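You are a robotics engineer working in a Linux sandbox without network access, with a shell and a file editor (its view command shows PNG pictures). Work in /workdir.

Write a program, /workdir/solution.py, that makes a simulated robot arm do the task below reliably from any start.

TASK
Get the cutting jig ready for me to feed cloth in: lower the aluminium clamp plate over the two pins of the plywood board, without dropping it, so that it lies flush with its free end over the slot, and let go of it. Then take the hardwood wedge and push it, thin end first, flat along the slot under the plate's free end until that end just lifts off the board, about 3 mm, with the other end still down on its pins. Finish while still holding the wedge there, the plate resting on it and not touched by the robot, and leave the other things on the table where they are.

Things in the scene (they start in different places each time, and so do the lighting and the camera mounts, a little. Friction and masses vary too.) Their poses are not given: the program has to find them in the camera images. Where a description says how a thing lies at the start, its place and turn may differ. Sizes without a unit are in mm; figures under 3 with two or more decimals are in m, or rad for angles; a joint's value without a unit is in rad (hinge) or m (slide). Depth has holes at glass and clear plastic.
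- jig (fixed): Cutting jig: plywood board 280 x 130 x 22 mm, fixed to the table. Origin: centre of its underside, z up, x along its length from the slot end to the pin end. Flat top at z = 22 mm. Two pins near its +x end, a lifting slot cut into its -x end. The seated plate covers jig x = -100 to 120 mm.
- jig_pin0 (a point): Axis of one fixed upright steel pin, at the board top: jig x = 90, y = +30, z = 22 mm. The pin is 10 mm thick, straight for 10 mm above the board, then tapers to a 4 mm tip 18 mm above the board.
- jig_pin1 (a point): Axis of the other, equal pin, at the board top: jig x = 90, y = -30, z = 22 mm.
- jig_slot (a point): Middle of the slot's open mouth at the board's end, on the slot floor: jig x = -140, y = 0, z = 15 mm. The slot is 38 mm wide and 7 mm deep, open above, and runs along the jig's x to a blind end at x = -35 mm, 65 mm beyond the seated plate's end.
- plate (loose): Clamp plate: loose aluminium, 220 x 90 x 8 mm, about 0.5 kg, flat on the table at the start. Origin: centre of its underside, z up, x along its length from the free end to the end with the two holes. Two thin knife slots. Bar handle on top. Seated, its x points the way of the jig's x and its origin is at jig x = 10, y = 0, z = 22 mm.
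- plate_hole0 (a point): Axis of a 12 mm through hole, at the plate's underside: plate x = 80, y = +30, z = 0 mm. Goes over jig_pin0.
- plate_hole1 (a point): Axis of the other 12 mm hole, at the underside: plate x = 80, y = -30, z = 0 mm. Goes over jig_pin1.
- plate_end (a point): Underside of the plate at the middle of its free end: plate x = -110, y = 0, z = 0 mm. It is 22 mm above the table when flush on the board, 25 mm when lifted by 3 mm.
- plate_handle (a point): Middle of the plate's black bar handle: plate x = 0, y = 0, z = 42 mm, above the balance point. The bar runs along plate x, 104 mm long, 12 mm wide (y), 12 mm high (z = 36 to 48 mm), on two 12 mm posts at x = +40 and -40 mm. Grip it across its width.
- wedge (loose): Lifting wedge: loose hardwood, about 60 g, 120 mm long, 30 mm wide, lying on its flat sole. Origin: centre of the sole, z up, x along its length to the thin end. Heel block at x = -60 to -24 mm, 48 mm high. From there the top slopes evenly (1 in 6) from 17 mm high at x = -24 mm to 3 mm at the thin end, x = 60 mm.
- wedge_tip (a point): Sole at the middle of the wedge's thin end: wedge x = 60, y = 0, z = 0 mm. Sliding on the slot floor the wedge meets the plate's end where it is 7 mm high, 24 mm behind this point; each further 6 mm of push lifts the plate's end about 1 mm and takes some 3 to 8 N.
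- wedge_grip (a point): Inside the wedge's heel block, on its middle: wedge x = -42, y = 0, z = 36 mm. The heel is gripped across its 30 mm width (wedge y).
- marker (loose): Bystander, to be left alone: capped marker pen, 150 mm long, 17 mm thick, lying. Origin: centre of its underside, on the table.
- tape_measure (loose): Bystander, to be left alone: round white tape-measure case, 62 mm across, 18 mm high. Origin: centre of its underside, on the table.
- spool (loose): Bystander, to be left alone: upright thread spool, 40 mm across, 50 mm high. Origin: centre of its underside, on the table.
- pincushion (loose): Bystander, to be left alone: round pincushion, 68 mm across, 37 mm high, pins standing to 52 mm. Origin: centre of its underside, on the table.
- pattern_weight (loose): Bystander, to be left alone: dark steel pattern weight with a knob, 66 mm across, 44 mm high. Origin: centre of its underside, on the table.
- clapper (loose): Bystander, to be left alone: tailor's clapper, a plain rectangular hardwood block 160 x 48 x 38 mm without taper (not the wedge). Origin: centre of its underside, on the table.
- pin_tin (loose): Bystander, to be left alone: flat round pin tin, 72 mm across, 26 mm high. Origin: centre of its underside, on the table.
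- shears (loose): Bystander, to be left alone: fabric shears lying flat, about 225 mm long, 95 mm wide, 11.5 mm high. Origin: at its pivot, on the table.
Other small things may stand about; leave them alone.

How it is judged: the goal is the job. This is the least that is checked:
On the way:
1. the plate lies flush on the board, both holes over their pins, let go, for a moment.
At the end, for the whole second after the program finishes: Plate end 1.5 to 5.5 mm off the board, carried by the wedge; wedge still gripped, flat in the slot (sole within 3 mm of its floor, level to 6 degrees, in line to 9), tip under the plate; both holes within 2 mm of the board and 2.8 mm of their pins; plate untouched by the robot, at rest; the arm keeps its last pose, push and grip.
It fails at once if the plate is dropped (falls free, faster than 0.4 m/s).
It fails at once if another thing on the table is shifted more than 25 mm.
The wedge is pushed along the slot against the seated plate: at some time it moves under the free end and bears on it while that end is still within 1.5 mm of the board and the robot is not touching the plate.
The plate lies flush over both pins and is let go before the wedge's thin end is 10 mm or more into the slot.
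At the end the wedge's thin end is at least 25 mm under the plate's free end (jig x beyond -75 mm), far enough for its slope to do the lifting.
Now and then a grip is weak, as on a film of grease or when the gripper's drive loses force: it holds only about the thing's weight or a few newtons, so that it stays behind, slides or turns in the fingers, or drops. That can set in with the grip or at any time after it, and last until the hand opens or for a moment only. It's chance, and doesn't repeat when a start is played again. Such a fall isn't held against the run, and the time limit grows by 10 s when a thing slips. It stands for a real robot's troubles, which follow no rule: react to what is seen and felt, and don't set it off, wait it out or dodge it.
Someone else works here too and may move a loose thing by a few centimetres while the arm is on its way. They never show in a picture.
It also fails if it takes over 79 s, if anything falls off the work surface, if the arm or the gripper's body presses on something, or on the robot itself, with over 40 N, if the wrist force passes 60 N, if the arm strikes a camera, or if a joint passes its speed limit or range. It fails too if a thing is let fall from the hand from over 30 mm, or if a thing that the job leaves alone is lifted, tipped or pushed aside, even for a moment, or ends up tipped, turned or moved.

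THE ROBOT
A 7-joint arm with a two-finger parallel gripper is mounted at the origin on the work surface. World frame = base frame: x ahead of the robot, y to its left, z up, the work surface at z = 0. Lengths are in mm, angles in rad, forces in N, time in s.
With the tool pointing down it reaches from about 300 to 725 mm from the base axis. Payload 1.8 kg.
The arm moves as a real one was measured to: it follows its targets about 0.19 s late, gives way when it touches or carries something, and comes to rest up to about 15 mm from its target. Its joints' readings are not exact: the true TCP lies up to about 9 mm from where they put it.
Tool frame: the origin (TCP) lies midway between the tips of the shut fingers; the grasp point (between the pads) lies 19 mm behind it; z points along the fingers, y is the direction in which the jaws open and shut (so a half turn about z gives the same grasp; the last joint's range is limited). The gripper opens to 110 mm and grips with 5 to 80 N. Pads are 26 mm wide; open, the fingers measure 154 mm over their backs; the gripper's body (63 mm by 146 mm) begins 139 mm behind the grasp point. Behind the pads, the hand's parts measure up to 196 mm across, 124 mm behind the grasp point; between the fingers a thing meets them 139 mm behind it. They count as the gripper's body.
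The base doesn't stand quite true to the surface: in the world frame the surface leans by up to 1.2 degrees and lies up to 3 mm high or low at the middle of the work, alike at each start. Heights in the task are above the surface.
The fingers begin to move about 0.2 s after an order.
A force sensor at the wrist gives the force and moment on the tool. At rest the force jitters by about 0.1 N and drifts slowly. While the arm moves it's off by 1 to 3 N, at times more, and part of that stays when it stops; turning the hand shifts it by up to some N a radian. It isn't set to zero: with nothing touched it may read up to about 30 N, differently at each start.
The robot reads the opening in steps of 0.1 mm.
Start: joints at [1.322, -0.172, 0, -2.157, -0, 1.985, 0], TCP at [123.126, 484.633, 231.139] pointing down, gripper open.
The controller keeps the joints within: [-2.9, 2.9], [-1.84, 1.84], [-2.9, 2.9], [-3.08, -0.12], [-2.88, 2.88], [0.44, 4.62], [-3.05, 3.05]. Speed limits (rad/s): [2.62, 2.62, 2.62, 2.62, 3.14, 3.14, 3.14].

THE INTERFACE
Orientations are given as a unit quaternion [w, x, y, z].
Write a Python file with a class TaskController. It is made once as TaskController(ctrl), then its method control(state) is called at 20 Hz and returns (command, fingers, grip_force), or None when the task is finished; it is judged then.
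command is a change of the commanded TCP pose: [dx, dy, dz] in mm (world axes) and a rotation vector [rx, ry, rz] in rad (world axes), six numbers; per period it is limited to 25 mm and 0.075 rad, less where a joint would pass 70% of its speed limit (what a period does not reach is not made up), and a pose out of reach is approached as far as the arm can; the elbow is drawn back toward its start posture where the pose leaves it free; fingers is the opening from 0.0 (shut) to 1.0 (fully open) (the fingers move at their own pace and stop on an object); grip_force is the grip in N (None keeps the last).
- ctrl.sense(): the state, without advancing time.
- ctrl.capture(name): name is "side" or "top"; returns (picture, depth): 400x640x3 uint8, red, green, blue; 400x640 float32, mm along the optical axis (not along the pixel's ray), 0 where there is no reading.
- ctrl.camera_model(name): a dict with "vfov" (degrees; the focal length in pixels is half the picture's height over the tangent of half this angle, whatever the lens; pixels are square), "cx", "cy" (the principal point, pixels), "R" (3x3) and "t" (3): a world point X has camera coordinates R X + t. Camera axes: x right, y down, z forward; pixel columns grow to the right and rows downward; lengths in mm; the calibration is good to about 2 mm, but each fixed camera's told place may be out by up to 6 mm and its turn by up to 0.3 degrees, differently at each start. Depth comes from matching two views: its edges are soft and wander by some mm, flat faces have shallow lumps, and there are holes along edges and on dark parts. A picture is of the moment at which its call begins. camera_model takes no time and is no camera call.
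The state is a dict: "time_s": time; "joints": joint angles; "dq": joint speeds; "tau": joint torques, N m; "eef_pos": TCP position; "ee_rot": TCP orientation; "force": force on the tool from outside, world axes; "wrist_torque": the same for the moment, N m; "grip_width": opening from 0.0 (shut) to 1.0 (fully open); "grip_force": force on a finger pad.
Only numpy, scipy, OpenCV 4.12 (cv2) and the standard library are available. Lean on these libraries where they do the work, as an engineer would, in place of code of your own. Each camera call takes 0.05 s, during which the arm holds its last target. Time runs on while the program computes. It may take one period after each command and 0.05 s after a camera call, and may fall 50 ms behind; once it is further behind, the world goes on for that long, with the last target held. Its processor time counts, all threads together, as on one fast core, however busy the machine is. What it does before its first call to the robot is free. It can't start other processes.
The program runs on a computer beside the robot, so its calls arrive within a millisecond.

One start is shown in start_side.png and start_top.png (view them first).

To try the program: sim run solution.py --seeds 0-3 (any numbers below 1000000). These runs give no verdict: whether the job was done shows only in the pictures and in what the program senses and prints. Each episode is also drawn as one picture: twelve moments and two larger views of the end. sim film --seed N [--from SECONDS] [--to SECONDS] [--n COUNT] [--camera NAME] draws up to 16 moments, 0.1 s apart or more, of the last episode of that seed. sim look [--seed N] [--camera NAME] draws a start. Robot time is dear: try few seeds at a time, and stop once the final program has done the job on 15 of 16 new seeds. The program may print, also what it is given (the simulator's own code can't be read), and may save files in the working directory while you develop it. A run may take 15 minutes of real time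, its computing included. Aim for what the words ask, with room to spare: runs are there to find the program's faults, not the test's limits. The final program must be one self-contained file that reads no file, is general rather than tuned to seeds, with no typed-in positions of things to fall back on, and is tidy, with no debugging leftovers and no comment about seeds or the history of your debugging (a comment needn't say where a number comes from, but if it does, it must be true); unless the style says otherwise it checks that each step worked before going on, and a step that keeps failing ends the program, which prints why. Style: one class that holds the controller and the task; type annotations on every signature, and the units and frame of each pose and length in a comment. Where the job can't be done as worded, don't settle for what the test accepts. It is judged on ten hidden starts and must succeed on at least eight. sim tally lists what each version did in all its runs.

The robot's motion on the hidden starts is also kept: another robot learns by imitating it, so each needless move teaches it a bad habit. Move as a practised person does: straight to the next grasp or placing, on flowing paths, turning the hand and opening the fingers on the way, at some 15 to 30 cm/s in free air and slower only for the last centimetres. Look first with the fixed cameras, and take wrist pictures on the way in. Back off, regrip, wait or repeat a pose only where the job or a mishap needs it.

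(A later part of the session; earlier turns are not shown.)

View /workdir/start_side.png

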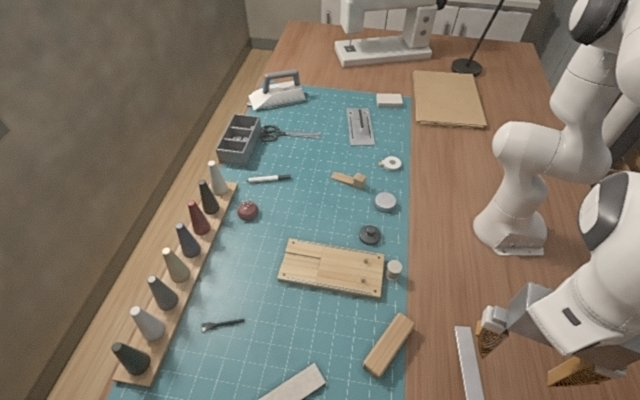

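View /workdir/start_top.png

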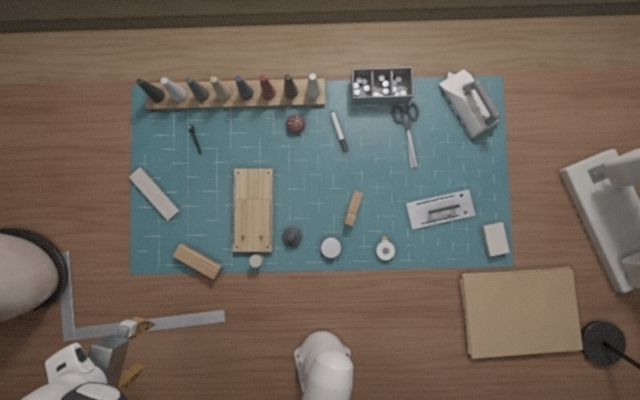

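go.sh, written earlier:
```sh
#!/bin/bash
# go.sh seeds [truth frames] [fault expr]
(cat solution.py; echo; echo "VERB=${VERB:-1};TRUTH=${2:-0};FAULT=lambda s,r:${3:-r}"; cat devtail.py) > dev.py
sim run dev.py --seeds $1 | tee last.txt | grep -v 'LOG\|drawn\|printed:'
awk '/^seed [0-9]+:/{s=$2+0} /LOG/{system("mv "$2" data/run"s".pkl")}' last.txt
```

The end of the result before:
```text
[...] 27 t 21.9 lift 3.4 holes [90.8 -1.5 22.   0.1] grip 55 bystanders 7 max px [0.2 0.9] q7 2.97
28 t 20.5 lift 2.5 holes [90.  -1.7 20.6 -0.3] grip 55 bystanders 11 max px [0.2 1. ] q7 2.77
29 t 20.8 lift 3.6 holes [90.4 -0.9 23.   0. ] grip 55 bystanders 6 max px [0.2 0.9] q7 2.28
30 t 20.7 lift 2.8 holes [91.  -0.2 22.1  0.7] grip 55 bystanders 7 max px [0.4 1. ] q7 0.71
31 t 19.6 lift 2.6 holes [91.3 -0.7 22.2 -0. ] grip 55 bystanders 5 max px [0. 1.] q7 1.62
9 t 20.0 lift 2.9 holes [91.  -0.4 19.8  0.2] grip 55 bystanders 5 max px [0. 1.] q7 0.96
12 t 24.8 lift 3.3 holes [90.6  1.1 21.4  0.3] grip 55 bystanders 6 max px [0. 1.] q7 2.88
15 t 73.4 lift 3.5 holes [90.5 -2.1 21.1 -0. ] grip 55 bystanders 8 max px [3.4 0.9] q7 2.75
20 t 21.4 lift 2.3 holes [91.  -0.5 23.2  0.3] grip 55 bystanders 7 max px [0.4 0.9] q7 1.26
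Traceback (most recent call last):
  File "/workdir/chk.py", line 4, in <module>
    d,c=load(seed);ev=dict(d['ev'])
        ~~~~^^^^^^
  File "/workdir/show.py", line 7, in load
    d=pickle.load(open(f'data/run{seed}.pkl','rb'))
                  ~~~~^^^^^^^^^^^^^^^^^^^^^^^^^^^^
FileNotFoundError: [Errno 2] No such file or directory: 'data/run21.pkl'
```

```bash
cd /workdir && cat solution.py | sed -n 1,520p
```

```bash
cd /workdir && cat solution.py | sed -n 520,1100p
```

```bash
cd /workdir && cat go.sh devtail.py tr.py show.py chk.py ed.py; sim tally | tail -20
```

```text
"""Seat the clamp plate on the jig's pins, then lift its free end with the wedge.

Units: mm, rad, N and s, unless a comment says otherwise.
Table frame: the world frame, tipped and raised so that the work surface is z = 0.
A pose is a 4x4 matrix from a thing's own frame to the table frame.
A waypoint is the TCP's [x, y, z, yaw, pitch, roll] in the table frame (zero angles: tool down).
"""
import itertools
from collections.abc import Callable, Generator, Iterator, Sequence
from types import SimpleNamespace
from typing import Any

import cv2
import numpy as np
from numpy.typing import ArrayLike
from scipy import ndimage
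from scipy.spatial import cKDTree
from scipy.spatial.transform import Rotation

Array = np.ndarray
Camera = SimpleNamespace  # R, t (table frame to camera, mm), focal, centre (px), depth_scale
View = SimpleNamespace  # camera, grey, warmth (red - blue), points (table frame, mm), hand
Steps = Generator[None, None, Any]  # a piece of the task; yields once per control period

# Arm links: a (mm), d (mm) and twist (quarter turns) in the modified DH convention.
LINKS = ((0, 333, 0), (0, 0, -1), (0, 316, 1), (82.5, 0, 1), (-82.5, 384, -1), (0, 0, 1),
         (88, 107, 1))
TOOL_LENGTH = 241.3  # mm, flange to TCP
WRIST_LENGTH = TOOL_LENGTH + LINKS[-1][1]  # mm, wrist to TCP
PAD_WIDTH = 26.0  # mm
PAD_DEPTH = 19.0  # mm, TCP to grasp point
EASY_REACH = 740.0  # mm from the base axis, tool down
FULL_REACH = 790.0  # mm, the same with the elbow nearly straight
SHORTFALL = 4.5  # mm that the fingers tend to be nearer the base axis than the joints report
MID_REACH = 520.0  # mm, world x of the middle of the work
INNER_REACH = 370.0  # mm from the base axis; paths bend to stay outside it
WRIST_RANGE = 2.95  # rad, the part of the last joint's range that is used
MAX_OPENING = 110.0  # mm
GRIP_FORCE = 55.0  # N
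DOWN = np.diag([1.0, -1.0, -1.0, 1.0])  # pose of the tool pointing down at the origin
UP = np.array([0, 0, 1.0, 0, 0, 0])  # change of waypoint for 1 mm of height

# The arm's springs, dampers and friction, as they fit its recorded motion.
JOINT_SPRING = np.diag([40.0, 30, 50, 25, 35, 25, 10])  # N m / rad
JOINT_DAMPER = np.diag([4.0, 6, 5, 5, 3, 2, 1])  # N m s / rad
FLANGE_SPRING = np.diag([400e-6] * 3 + [15.0] * 3)  # N m / mm^2, N m / rad
FLANGE_DAMPER = np.diag([37e-6] * 3 + [2.0] * 3)  # N m s / mm^2, N m s / rad
JOINT_FRICTION = np.array([1.05, 1.15, 0.37, 0.8, 0.78, 0.67, 0.37])  # N m
JOINT_BIAS = np.array([0.0, 0.5, 0.0, 0.3, -0.08, 0.12, 0.0])  # N m
ARM_MASS = 6.0  # kg, as felt at the flange
LEAD = 0.12  # s, commands are sent this far ahead of the planned motion
PERIOD = 0.05  # s

# Convex parts, in each thing's frame (mm): x from, x to, width, bottom z, top z at either end.
PARTS = {
    "jig": ((-140, 140, 130, 0, 22, 22),),
    "plate": ((-110, 110, 90, 0, 8, 8), (-52, 52, 12, 36, 48, 48)),
    "wedge": ((-24, 60, 30, 0, 17, 3), (-60, -24, 30, 0, 48, 48)),
}
# Dark marks, in each thing's frame (mm): a point, and the axis along which the mark is crossed.
MARKS = {
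    "jig": [((x, y, 22), axis) for x in (-125, 125) for y in (-52, 52) for axis in (0, 1)],
    "plate": ([((x, y, 8), 1) for x in range(-68, 50, 9) for y in (-34, 34)]
              + [((80, y, 8), axis) for y in (-30, 30) for axis in (0, 1)]),
}
# Points well inside each thing's top face, where depth can be trusted (its frame, mm).
FACES = {
    "jig": [(x, y, 22) for x in range(-20, 70, 10) for y in range(-40, 41, 20)],
    "plate": [(s * x, y, 8) for s in (-1, 1) for x in (70, 80, 90) for y in range(-18, 19, 6)],
    "wedge": [(x, y, 13 - x / 6) for x in range(-6, 49, 6) for y in (-3, 3)],
}
DEPTH_SAG = {"jig": 0.5, "plate": 1.1, "wedge": 2.0}  # mm by which these faces read too low
# Points of the plate's top, clear of the handle, at which its lift is measured (its frame, mm).
LIFT_POINTS = np.array([(x, y, 8) for x in range(-98, 40, 5) for y in range(-35, 36, 5)
                        if x < -66 or abs(y) > 12])
GRASP_POINT = {"plate": (0, 0, 41), "wedge": (-42, 0, 36)}  # mm, thing's frame
GRASP_WIDTH = {"plate": 12.0, "wedge": 30.0}  # mm
OPENING = {"plate": 54.0, "wedge": 64.0}  # mm, on the way in and out
WEIGHT = {"plate": 5.3, "wedge": 0.6}  # N
LEADING_POINT = {"plate": (80, 0, 0), "wedge": (50, 0, 0)}  # mm, thing's frame; has to fit first

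SEAT = (10.0, 0.0, 22.0)  # mm, jig frame: origin of the seated plate
PIN_HEIGHT = 18.0  # mm above the board
SLOT_FLOOR = 15.0  # mm, jig z
SLOT_DEPTH = 7.0  # mm
WEDGE_TIP = 60.0  # mm, wedge x
PLATE_END = -100.0  # mm, jig x of the seated plate's free end
TIP_ENTRY = (-119.0, -111.0)  # mm, range of jig x for the wedge's tip when it is set into the slot
TIP_CONTACT = -76.0  # mm, jig x of the tip when the slope meets the plate
TOUCH_LAG = 1.0  # mm of push between that meeting and feeling it
WEDGE_RUN = 6.0  # mm of push per mm of lift
LIFT = 3.0  # mm, wanted gap under the plate's end
LIFT_RANGE = (1.4, 5.3)  # mm, measured gaps that need no correction
TIP_LIFTED = TIP_CONTACT + WEDGE_RUN * LIFT  # mm, jig x of the tip at the end

# How far a pose may be from its guess: x, y, z (mm) and turns (rad), in the thing's own axes.
LYING = (30, 30, 0.01, 1e-4, 1e-4, 0.3)
FALLEN = (30, 30, 30, 0.3, 0.3, 0.3)
HELD = {"plate": (8, 8, 1.0, 0.008, 0.008, 0.02), "wedge": (5, 5, 1.5, 0.005, 0.005, 0.015)}
SLIPPED = (12, 5, 12, 0.015, 0.3, 0.015)
VISIBLE_SLIP = {"plate": (7, 0.07), "wedge": (9, 0.16)}  # mm of height and rad of pitch

LOOKOUT = 130.0  # mm, table z of the TCP at which the side camera sees past the fingers
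# Offsets (mm, jig axes) that are tried in turn if a thing does not go in.
AIMS = {"plate": ((0, 0, 0), (0, 0, 0), (0, 3, 0), (0, -3, 0)),
        "wedge": ((0, 0, 0), (-6, 2.5, 0), (-6, -2.5, 0))}
ATTEMPTS = 6


class TaskController:
    """Vision, arm servo and task sequence. A step that fails raises RuntimeError."""

    def __init__(self, ctrl: Any) -> None:
        cv2.setNumThreads(1)
        self.ctrl = ctrl
        self.state: dict[str, Any] = {"time_s": 0.0}
        self.now = 0.0  # s, the plan's clock; it stands still during long computations
        self.table = np.eye(4)  # table frame to world frame
        self.tcp = np.eye(4)  # pose of the tool as the joints report it
        self.cameras: dict[str, Camera] = {}
        self.poses: dict[str, Array] = {}  # last known poses of jig, plate and wedge
        self.clutter = np.zeros((0, 3))  # mm, table frame: points on all other things
        self.flush_heights: list[Array] = []  # mm, table z: the plate as seen before it is lifted
        self.finger_places: list[float] = []  # mm, plate x at which the fingers were seen
        self.last_look = 0.0  # s
        self.look_now = self.look_next = False  # a picture is booked for this or the next period
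        self.in_hand = np.eye(4)  # held thing's frame to tool frame, as last seen
        self.as_gripped = np.eye(4)  # the same, as it is if nothing slips
        self.slip = np.zeros(2)  # slip in the last picture, in multiples of VISIBLE_SLIP
        self.forces: list[Array] = []  # N, world axes: the latest wrist readings
        self.home = np.zeros(6)  # waypoint of the start, where the arm hides nothing
        self.goal = np.zeros(6)  # waypoint at which the planned strokes end
        self.strokes: list[tuple[float, float, Array]] = []  # start, duration, waypoint change
        self.commanded = np.eye(4)  # tool frame to world frame, as last ordered
        self.trim = np.zeros(6)  # servo integral: mm and rad, world axes
        self.load = np.zeros(3)  # N, world axes: force that the arm is to put on what it holds
        self.eased_load = np.zeros(3)  # the same, changing gradually
        self.opening = MAX_OPENING  # mm
        self.task = self._run()

    def control(self, state: dict[str, Any]) -> tuple[Array, float, float] | None:
        """Advance the task by one period."""
        self._read(state)
        self.forces = self.forces[-5:] + [state["force"]]
        self.look_now, self.look_next = self.look_next, False
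        try:
            next(self.task)
        except StopIteration:
            return None
        except RuntimeError as failure:
            print(f"Stopped: {failure}")
            return None
        self._read(self.ctrl.sense())
        return self._servo(), self.opening / MAX_OPENING, GRIP_FORCE

    # ------------------------------------------------------------------ task

    def _run(self) -> Steps:
        """The whole job."""
        self._survey()
        outward = self.poses["plate"][:3, 3]  # mm, table frame
        self._correct_tcp(-SHORTFALL * outward / np.linalg.norm(outward))
        self.commanded = self.table @ self.tcp
        self._halt()
        self.home = self.goal.copy()
        yield from self._attempt("plate", self._seat_plate)
        yield from self._attempt("wedge", self._drive_wedge)
        print("Done: the plate is on its pins and its free end rests on the wedge.")

    def _attempt(self, name: str, job: Callable[[], Steps]) -> Steps:
        """Do a job with the named thing; after a mishap, find the thing and start again."""
        for attempt in range(1, ATTEMPTS + 1):
            if attempt > 1:
                yield from self._recover(name)
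            try:
                yield from job()
                return
            except RuntimeError as mishap:
                print(f"The {name}, attempt {attempt} ({self.state['time_s']:.1f} s): {mishap}")
        raise RuntimeError(f"the {name} is not in place after {ATTEMPTS} attempts")

    def _seat_plate(self) -> Steps:
        """Pick up the plate, lower it over the pins and let go of it."""
        if self._is_seated(self.poses["plate"]):
            return
        yield from self._pick("plate", "wedge")
        for aside in AIMS["plate"]:
            yield from self._carry("plate", self._seat() @ self._pose(aside), PIN_HEIGHT + 8)
            yield from self._lower("plate", SEAT[2] - 14, WEIGHT["plate"] + 1.5)
            seen = self._watch("plate") or self._watch("plate")
            if seen and self._is_seated(self._held()):
                self._calibrate_hand()
                yield from self._release("plate")
                return
            print("The plate did not go down over the pins; aiming again.")
        raise RuntimeError("it does not go down over the pins")

    def _drive_wedge(self) -> Steps:
        """Pick up the wedge, set it into the slot and push it under the plate."""
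        entry = self._entry()
        yield from self._pick("wedge")
        yield from self._withdraw()
        for aside in AIMS["wedge"]:
            yield from self._carry("wedge", entry @ self._pose(aside), SLOT_DEPTH + 11)
            free = yield from self._lower("wedge", SLOT_FLOOR - 2.5, 1.8)
            if self._tip(self.tcp)[2] < SLOT_FLOOR + 4:
                break
            print("The wedge did not go down into the slot; aiming again.")
        else:
            raise RuntimeError("it does not go down into the slot")
        touching = yield from self._push(free, False)
        for _ in range(ATTEMPTS):
            lift = self._measure_lift()  # mm
            if LIFT_RANGE[0] < lift < LIFT_RANGE[1] and self._grip_is_firm():
                print(f"The plate's end is {lift:.1f} mm off the board.")
                return
            if not touching and lift < LIFT_RANGE[0]:
                raise RuntimeError("it does not bear on the plate")
            short = np.clip((LIFT - lift) * WEDGE_RUN, -12, 15)  # mm of push that are missing
            self.in_hand = self.in_hand @ self._pose((-short, 0, 0))
            if lift < LIFT_RANGE[1]:
                print("The grip on the wedge gave way; gripping it again where the plate holds it.")
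                yield from self._release("wedge")
                self._stroke(-0.7 * short * entry[:3, 0], 0.5)
                yield from self._finish(0.15)
                yield from self._grip("wedge")
            yield from self._push(free, True)
        raise RuntimeError("the plate's end does not come to its height")

    def _push(self, free: Array, touching: bool) -> Steps:
        """Slide the wedge along the slot floor until it has raised the plate's end.

        free is the wrist force (N, world axes) with nothing touched. touching says whether the
        slope has been felt to meet the plate; the same is returned after the push.
        """
        axes = self.poses["jig"][:3, :3]
        distance = TIP_LIFTED + 1.5 - self._tip(self._tool_pose(self.goal))[0]  # mm
        self._stroke(distance * axes[:, 0], 0.5 + abs(distance) / 40)
        sliding = [0.0]  # N, the drag so far
        while (tip := self._tip(self.tcp))[0] < TIP_LIFTED - 2.5 or self._time_left() > 0:
            self._check_grip("wedge")
            force = (np.mean(self.forces[-2:], axis=0) - free) @ axes  # N, jig axes
            drag = -force[0] - 0.4 * max(force[2], 0.0)  # N, beyond the friction of the floor
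            if drag > (6 if tip[0] < PLATE_END + 10 else 15) or self._time_left() < -2.5:
                raise RuntimeError("it is blocked in the slot")
            sliding.append(drag)
            if not touching and tip[0] > PLATE_END + 5 and drag > np.median(sliding[-14:]) + 1.0:
                # A late touch means that the wedge is further back than it was seen to be;
                # an early one may as well come from a slight tilt, so it counts for less.
                touching = True
                ahead = TIP_CONTACT + TOUCH_LAG - tip[0]  # mm
                ahead = np.interp(ahead, (-10, 0, 12, 20), (-10, 0, 6, 13))
                self.in_hand = self.in_hand @ self._pose((ahead, 0, 0))
                self._stroke(-ahead * axes[:, 0], max(0.4, self._time_left() - 0.1), -LEAD)
            self.load[:2] = touching * np.clip(-0.7 * force[0], 0, 6) * axes[:2, 0]
            self._give_way(axes[:, 1] * force[1])
            # Pressing down too early would rock the tip up against the plate's end.
            may_sink = tip[0] > PLATE_END and tip[2] > SLOT_FLOOR - 3
            self.goal[2] += np.clip(0.1 * (force[2] - 1.5), -0.2 * may_sink, 0.3)
            yield
        return touching

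    def _withdraw(self) -> Steps:
        """Draw the held wedge back along the slot, if its tip is at or under the plate."""
        x, y, z = self._tip(self.tcp)
        if x > PLATE_END - 6 and abs(y) < 12 and z < SEAT[2]:
            self._stroke((TIP_ENTRY[1] - 3 - x) * self.poses["jig"][:3, 0], 0.9)
            yield from self._finish()

    def _pick(self, name: str, *later: str) -> Steps:
        """Grip a thing in the way that makes the least work of it and of the things to come."""
        def effort(plan: Sequence[tuple[Array, Array, Array]]) -> float:
            """Travel time (s), plus a charge for turning and for nearing the last joint's limit."""
            stops = np.array([self.goal] + [stop for option in plan for stop in option[1:]])
            wrist = np.abs(np.arctan2(stops[:, 1], stops[:, 0]) - stops[:, 3])  # rad
            return (sum(self._duration(leg) + 0.3 * abs(leg[3]) for leg in np.diff(stops, axis=0))
                    + np.maximum(wrist[1:] - WRIST_RANGE, 0) @ np.tile((40, 400), len(plan)))

        best = min(itertools.product(*map(self._grasps, (name, *later))), key=effort)
        yield from self._reach(name, best[0][0])
        yield from self._grip(name)

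    def _grasps(self, name: str) -> list[tuple[Array, Array, Array]]:
        """Both ways to grip a thing: tool pose in its frame, and waypoints to pick and place it."""
        start, destination = self.poses[name], self._seat() if name == "plate" else self._entry()
        # Leaning the hand toward the thing's +x brings a far destination within reach.
        excess = np.hypot(*self._apply(destination, GRASP_POINT[name])[:2]) - EASY_REACH  # mm
        lean = np.arcsin(np.clip(excess / WRIST_LENGTH, 0, 0.3) + np.clip(start[2, 0], 0, 0.2))
        grasps = [self._pose(GRASP_POINT[name], (0, lean, 0))
                  @ self._pose((0, 0, -PAD_DEPTH), (flip, 0, 0)) @ DOWN for flip in (0, np.pi)]
        return [(grasp, self._waypoint(start @ grasp), self._waypoint(destination @ grasp))
                for grasp in grasps]

    def _reach(self, name: str, grasp: Array) -> Steps:
        """Bring the open hand to a grasp (tool pose in the thing's frame), watching the thing."""
        self.opening = OPENING[name]
        target = self._within_range(self._waypoint(self.poses[name] @ grasp))
        rise, overlap = 70.0, 0.5  # mm from the grasp up to the traverse; s that both motions share
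        self._travel(target + rise * UP, self._clear_height(target))
        free = self.state["force"]
        while rise or self._time_left() > 0.15:
            distance = np.hypot(*(self.tcp[:2, 3] - target[:2]))  # mm
            height = self.tcp[2, 3] - target[2]  # mm
            if height > 45:
                free = np.mean(self.forces, axis=0)
            elif not rise and self.state["force"][2] - free[2] > 8:
                raise RuntimeError("the fingers met something on the way down")
            if distance < 300 and height > 25 and self._look_is_due(0.22):
                shift = self._follow(name, "top" if distance > 130 else "side")
                target = self._within_range(self._waypoint(self.poses[name] @ grasp, target[3]))
                if shift > 8 and not rise:
                    self.goal, self.strokes = self._planned(self.now + LEAD), []
                    rise, overlap = max(45.0, self.goal[2] - target[2]), 0.25
                if shift:
                    self._steer(target + rise * UP)
            if rise and self._time_left() < overlap:
                self._stroke(-rise * UP, 0.45 + rise / 120)
                rise = 0.0
            yield

    def _grip(self, name: str) -> Steps:
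        """Shut the fingers on a thing; if they feel weak, open and shut them again."""
        for _ in range(ATTEMPTS):
            self.opening = 0.0
            firm = yield from self._wait(0.8, lambda: self._grip_is_firm() and self._holds(name))
            self.in_hand = self.as_gripped = self._squared(name)
            self.slip = np.zeros(2)
            self._check_grip(name)
            if firm:
                return
            yield from self._release(name)
        raise RuntimeError("the grip stays weak")

    def _squared(self, name: str) -> Array:
        """Thing's frame to tool frame, once the flat pads have centred and squared it."""
        pose = np.linalg.inv(self.tcp) @ self.poses[name] @ self._pose(GRASP_POINT[name])
        twist = np.cross(pose[:3, 1], (0, np.sign(pose[1, 1]), 0))  # rad, tool axes
        pose = self._displaced(pose, np.r_[0, -pose[1, 3], 0, twist])
        return pose @ self._pose(np.negative(GRASP_POINT[name]))

    def _carry(self, name: str, destination: Array, hover: float) -> Steps:
        """Bring the held thing to hover mm above its destination pose, steering by sight."""
        above = self._pose((0, 0, hover)) @ destination
        aim = self._apply(above, LEADING_POINT[name])  # mm, table frame
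        first = self._waypoint(above @ np.linalg.inv(self.in_hand))
        self.load = WEIGHT[name] * UP[:3]
        if np.hypot(*(first - self.goal)[:2]) < 10:
            self._steer(first)
        else:
            self._travel(first, self._clear_height(first, name))
        deadline = self.now + self._time_left() + 1.5
        while self.now < deadline:
            self._check_grip(name)
            near = np.linalg.norm(self.tcp[:3, 3] - self.goal[:3]) < 200
            if self._look_is_due(0.17 if near else 0.32):
                self._watch(name)
                target = self._waypoint(above @ np.linalg.inv(self.in_hand), first[3])
                if abs(target[4] - first[4]) > 0.25:
                    raise RuntimeError("it has turned in the fingers")
                self._steer(target, self._time_left() - 0.9)
            miss = self._apply(self._held(), LEADING_POINT[name]) - aim
            if np.hypot(*miss[:2]) < 2 and abs(miss[2]) < 5 and not self.slip.any():
                return
            yield

    def _lower(self, name: str, height: float, support: float) -> Steps:
        """Lower the held thing to a height (mm, table frame), or until support N bear on it.

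        Returns the wrist force (N, world axes) as it read with nothing touched.
        """
        readings = list(self.forces)
        drop = (self._tool_pose(self.goal) @ self.in_hand)[2, 3] - height  # mm
        self._stroke(-drop * UP, 0.35 + abs(drop) / 36)
        while self._time_left() > -0.05:
            self._check_grip(name)
            if len(readings) < 13:
                readings.append(self.state["force"])
            force = np.mean(self.forces[-2:], axis=0) - np.median(readings, axis=0)
            if len(readings) == 13:
                if force[2] > support:
                    self._halt()
                    break
                self._give_way(force * (1, 1, 0))
            yield
        return np.median(readings, axis=0)

    def _release(self, name: str) -> Steps:
        """Hand the thing's weight over to what it lies on, and open the fingers."""
        self.poses[name] = self._held()
        self.load = np.zeros(3)
        self.opening = max(OPENING[name], self._width() + 10)
        loose = self._width() + 6  # mm
        if not (yield from self._wait(1.5, lambda: self._width() > loose)):
            raise RuntimeError("the fingers do not open")

    def _recover(self, name: str) -> Steps:
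        """After a mishap: put the thing back if it is still held, rise, and see where it lies."""
        self._brake()
        self.load[:2] = 0.0
        if not self.opening:
            yield from self._wait(0.25, lambda: not self._holds(name))
            if self._holds(name):
                try:
                    yield from self._put_back(name)
                except RuntimeError as mishap:
                    print(f"Putting the {name} back: {mishap}")
                    self._brake()
            yield from self._release(name)
        self._steer(self.goal + max(0.0, LOOKOUT - self.goal[2]) * UP)
        yield from self._finish()
        pose = self._find_fallen(name, self.poses[name])
        if pose is None:
            self._travel(self.home, self.home[2])
            yield from self._finish()
            pose = self._find_fallen(name, self.poses[name])
        if pose is None:
            pose = self._find_fallen(name, None)
        if pose is None:
            raise RuntimeError(f"the {name} is not to be seen lying upright")
        self.poses[name] = pose

    def _put_back(self, name: str) -> Steps:
        """Set the held thing down where it was picked up."""
        if name == "wedge":
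            yield from self._withdraw()
        target = self._waypoint(self.poses[name] @ np.linalg.inv(self.in_hand)) + 20 * UP
        target[4] = np.clip(target[4], -0.5, 0.5)
        self._travel(target, self._clear_height(target, name))
        while self._time_left() > 0.2:
            self._check_grip(name)
            yield
        yield from self._lower(name, self.poses[name][2, 3] - 8, WEIGHT[name] + 2)

    def _check_grip(self, name: str) -> None:
        """Raise if the thing is no longer between the pads."""
        if not self._holds(name):
            raise RuntimeError("it is not between the fingers")

    def _holds(self, name: str) -> bool:
        """Whether the shut fingers stand about the thing's width apart."""
        return 0.3 * GRASP_WIDTH[name] < self._width() < GRASP_WIDTH[name] + 5

    def _grip_is_firm(self) -> bool:
        """Whether the pads press with a good part of the ordered force."""
        return self.state["grip_force"] > 0.35 * GRIP_FORCE

    def _seat(self) -> Array:
        """Pose of the plate when it is seated."""
        return self.poses["jig"] @ self._pose(SEAT)

    def _entry(self) -> Array:
        """Pose of the wedge when set into the slot: short of the plate, its heel clear of things."""
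        x, y, _ = self._apply(np.linalg.inv(self.poses["jig"]), self.clutter).T
        behind = x[(x < PLATE_END) & (np.abs(y) < 18)].max(initial=-np.inf)  # mm, jig x
        tip = np.clip(behind + 2 * WEDGE_TIP + 10, *TIP_ENTRY)  # mm, jig x
        return self.poses["jig"] @ self._pose((tip - WEDGE_TIP, 0, SLOT_FLOOR))

    def _is_seated(self, plate: Array, lift: float = 5.0) -> bool:
        """Whether a plate pose has the holes down on the pins, and the free end under lift mm."""
        points = np.array([(80, 30, 0), (80, -30, 0), (-110, 0, 0)])  # mm, plate frame
        misses = np.abs(self._apply(plate, points) - self._apply(self._seat(), points))
        return misses[:2].max() < 5.5 and misses[2, 2] < lift

    def _finish(self, early: float = 0.0) -> Steps:
        """Let the planned strokes run until early s before their end."""
        while self._time_left() > early:
            yield

    def _wait(self, limit: float, done: Callable[[], bool]) -> Steps:
        """Wait for a condition, at most limit s; returns whether it came true."""
        deadline = self.now + limit
        while not done() and self.now < deadline:
            yield
        return done()

    def _width(self) -> float:
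        """Opening of the fingers, mm."""
        return self.state["grip_width"] * MAX_OPENING

    def _held(self) -> Array:
        """Pose of the thing in the hand."""
        return self.tcp @ self.in_hand

    def _tip(self, tool: Array) -> Array:
        """The held wedge's tip for a pose of the tool: mm, jig frame."""
        return self._apply(np.linalg.inv(self.poses["jig"]) @ tool @ self.in_hand, (WEDGE_TIP, 0, 0))

    # ---------------------------------------------------------------- motion

    def _read(self, state: dict[str, Any]) -> None:
        """Take in the robot's state."""
        self.now += min(state["time_s"] - self.state["time_s"], 2 * PERIOD)
        self.state = state
        tool = self._pose(state["eef_pos"])  # tool frame to world frame
        tool[:3, :3] = Rotation.from_quat(np.roll(state["ee_rot"], -1)).as_matrix()
        self.tcp = np.linalg.inv(self.table) @ tool

    def _stroke(self, change: ArrayLike, duration: float, delay: float = 0.0) -> None:
        """Plan a smooth change of waypoint (or of its x, y, z); overlapping strokes blend."""
        change = np.pad(np.asarray(change, float), (0, 6 - len(change)))
        self.strokes.append((self.now + LEAD + delay, duration, change))
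        self.goal = self.goal + change

    def _planned(self, time: float) -> Array:
        """Waypoint that the strokes give for a time."""
        waypoint = self.goal.copy()
        for start, duration, change in self.strokes:
            u = min(1.0, max(0.0, (time - start) / duration))
            waypoint -= change * (1 - u * u * (3 - 2 * u))
        return waypoint

    def _time_left(self) -> float:
        """Time until the last stroke ends; negative once it has."""
        return max((start + span for start, span, _ in self.strokes), default=0.0) - self.now

    @staticmethod
    def _duration(change: Array) -> float:
        """Time that a change of waypoint takes in free air."""
        distance, turn = np.linalg.norm(change[:3]), np.linalg.norm(change[3:])
        return max(0.35, distance / 220, np.sqrt(distance / 120), turn / 0.9 + 0.3)
```

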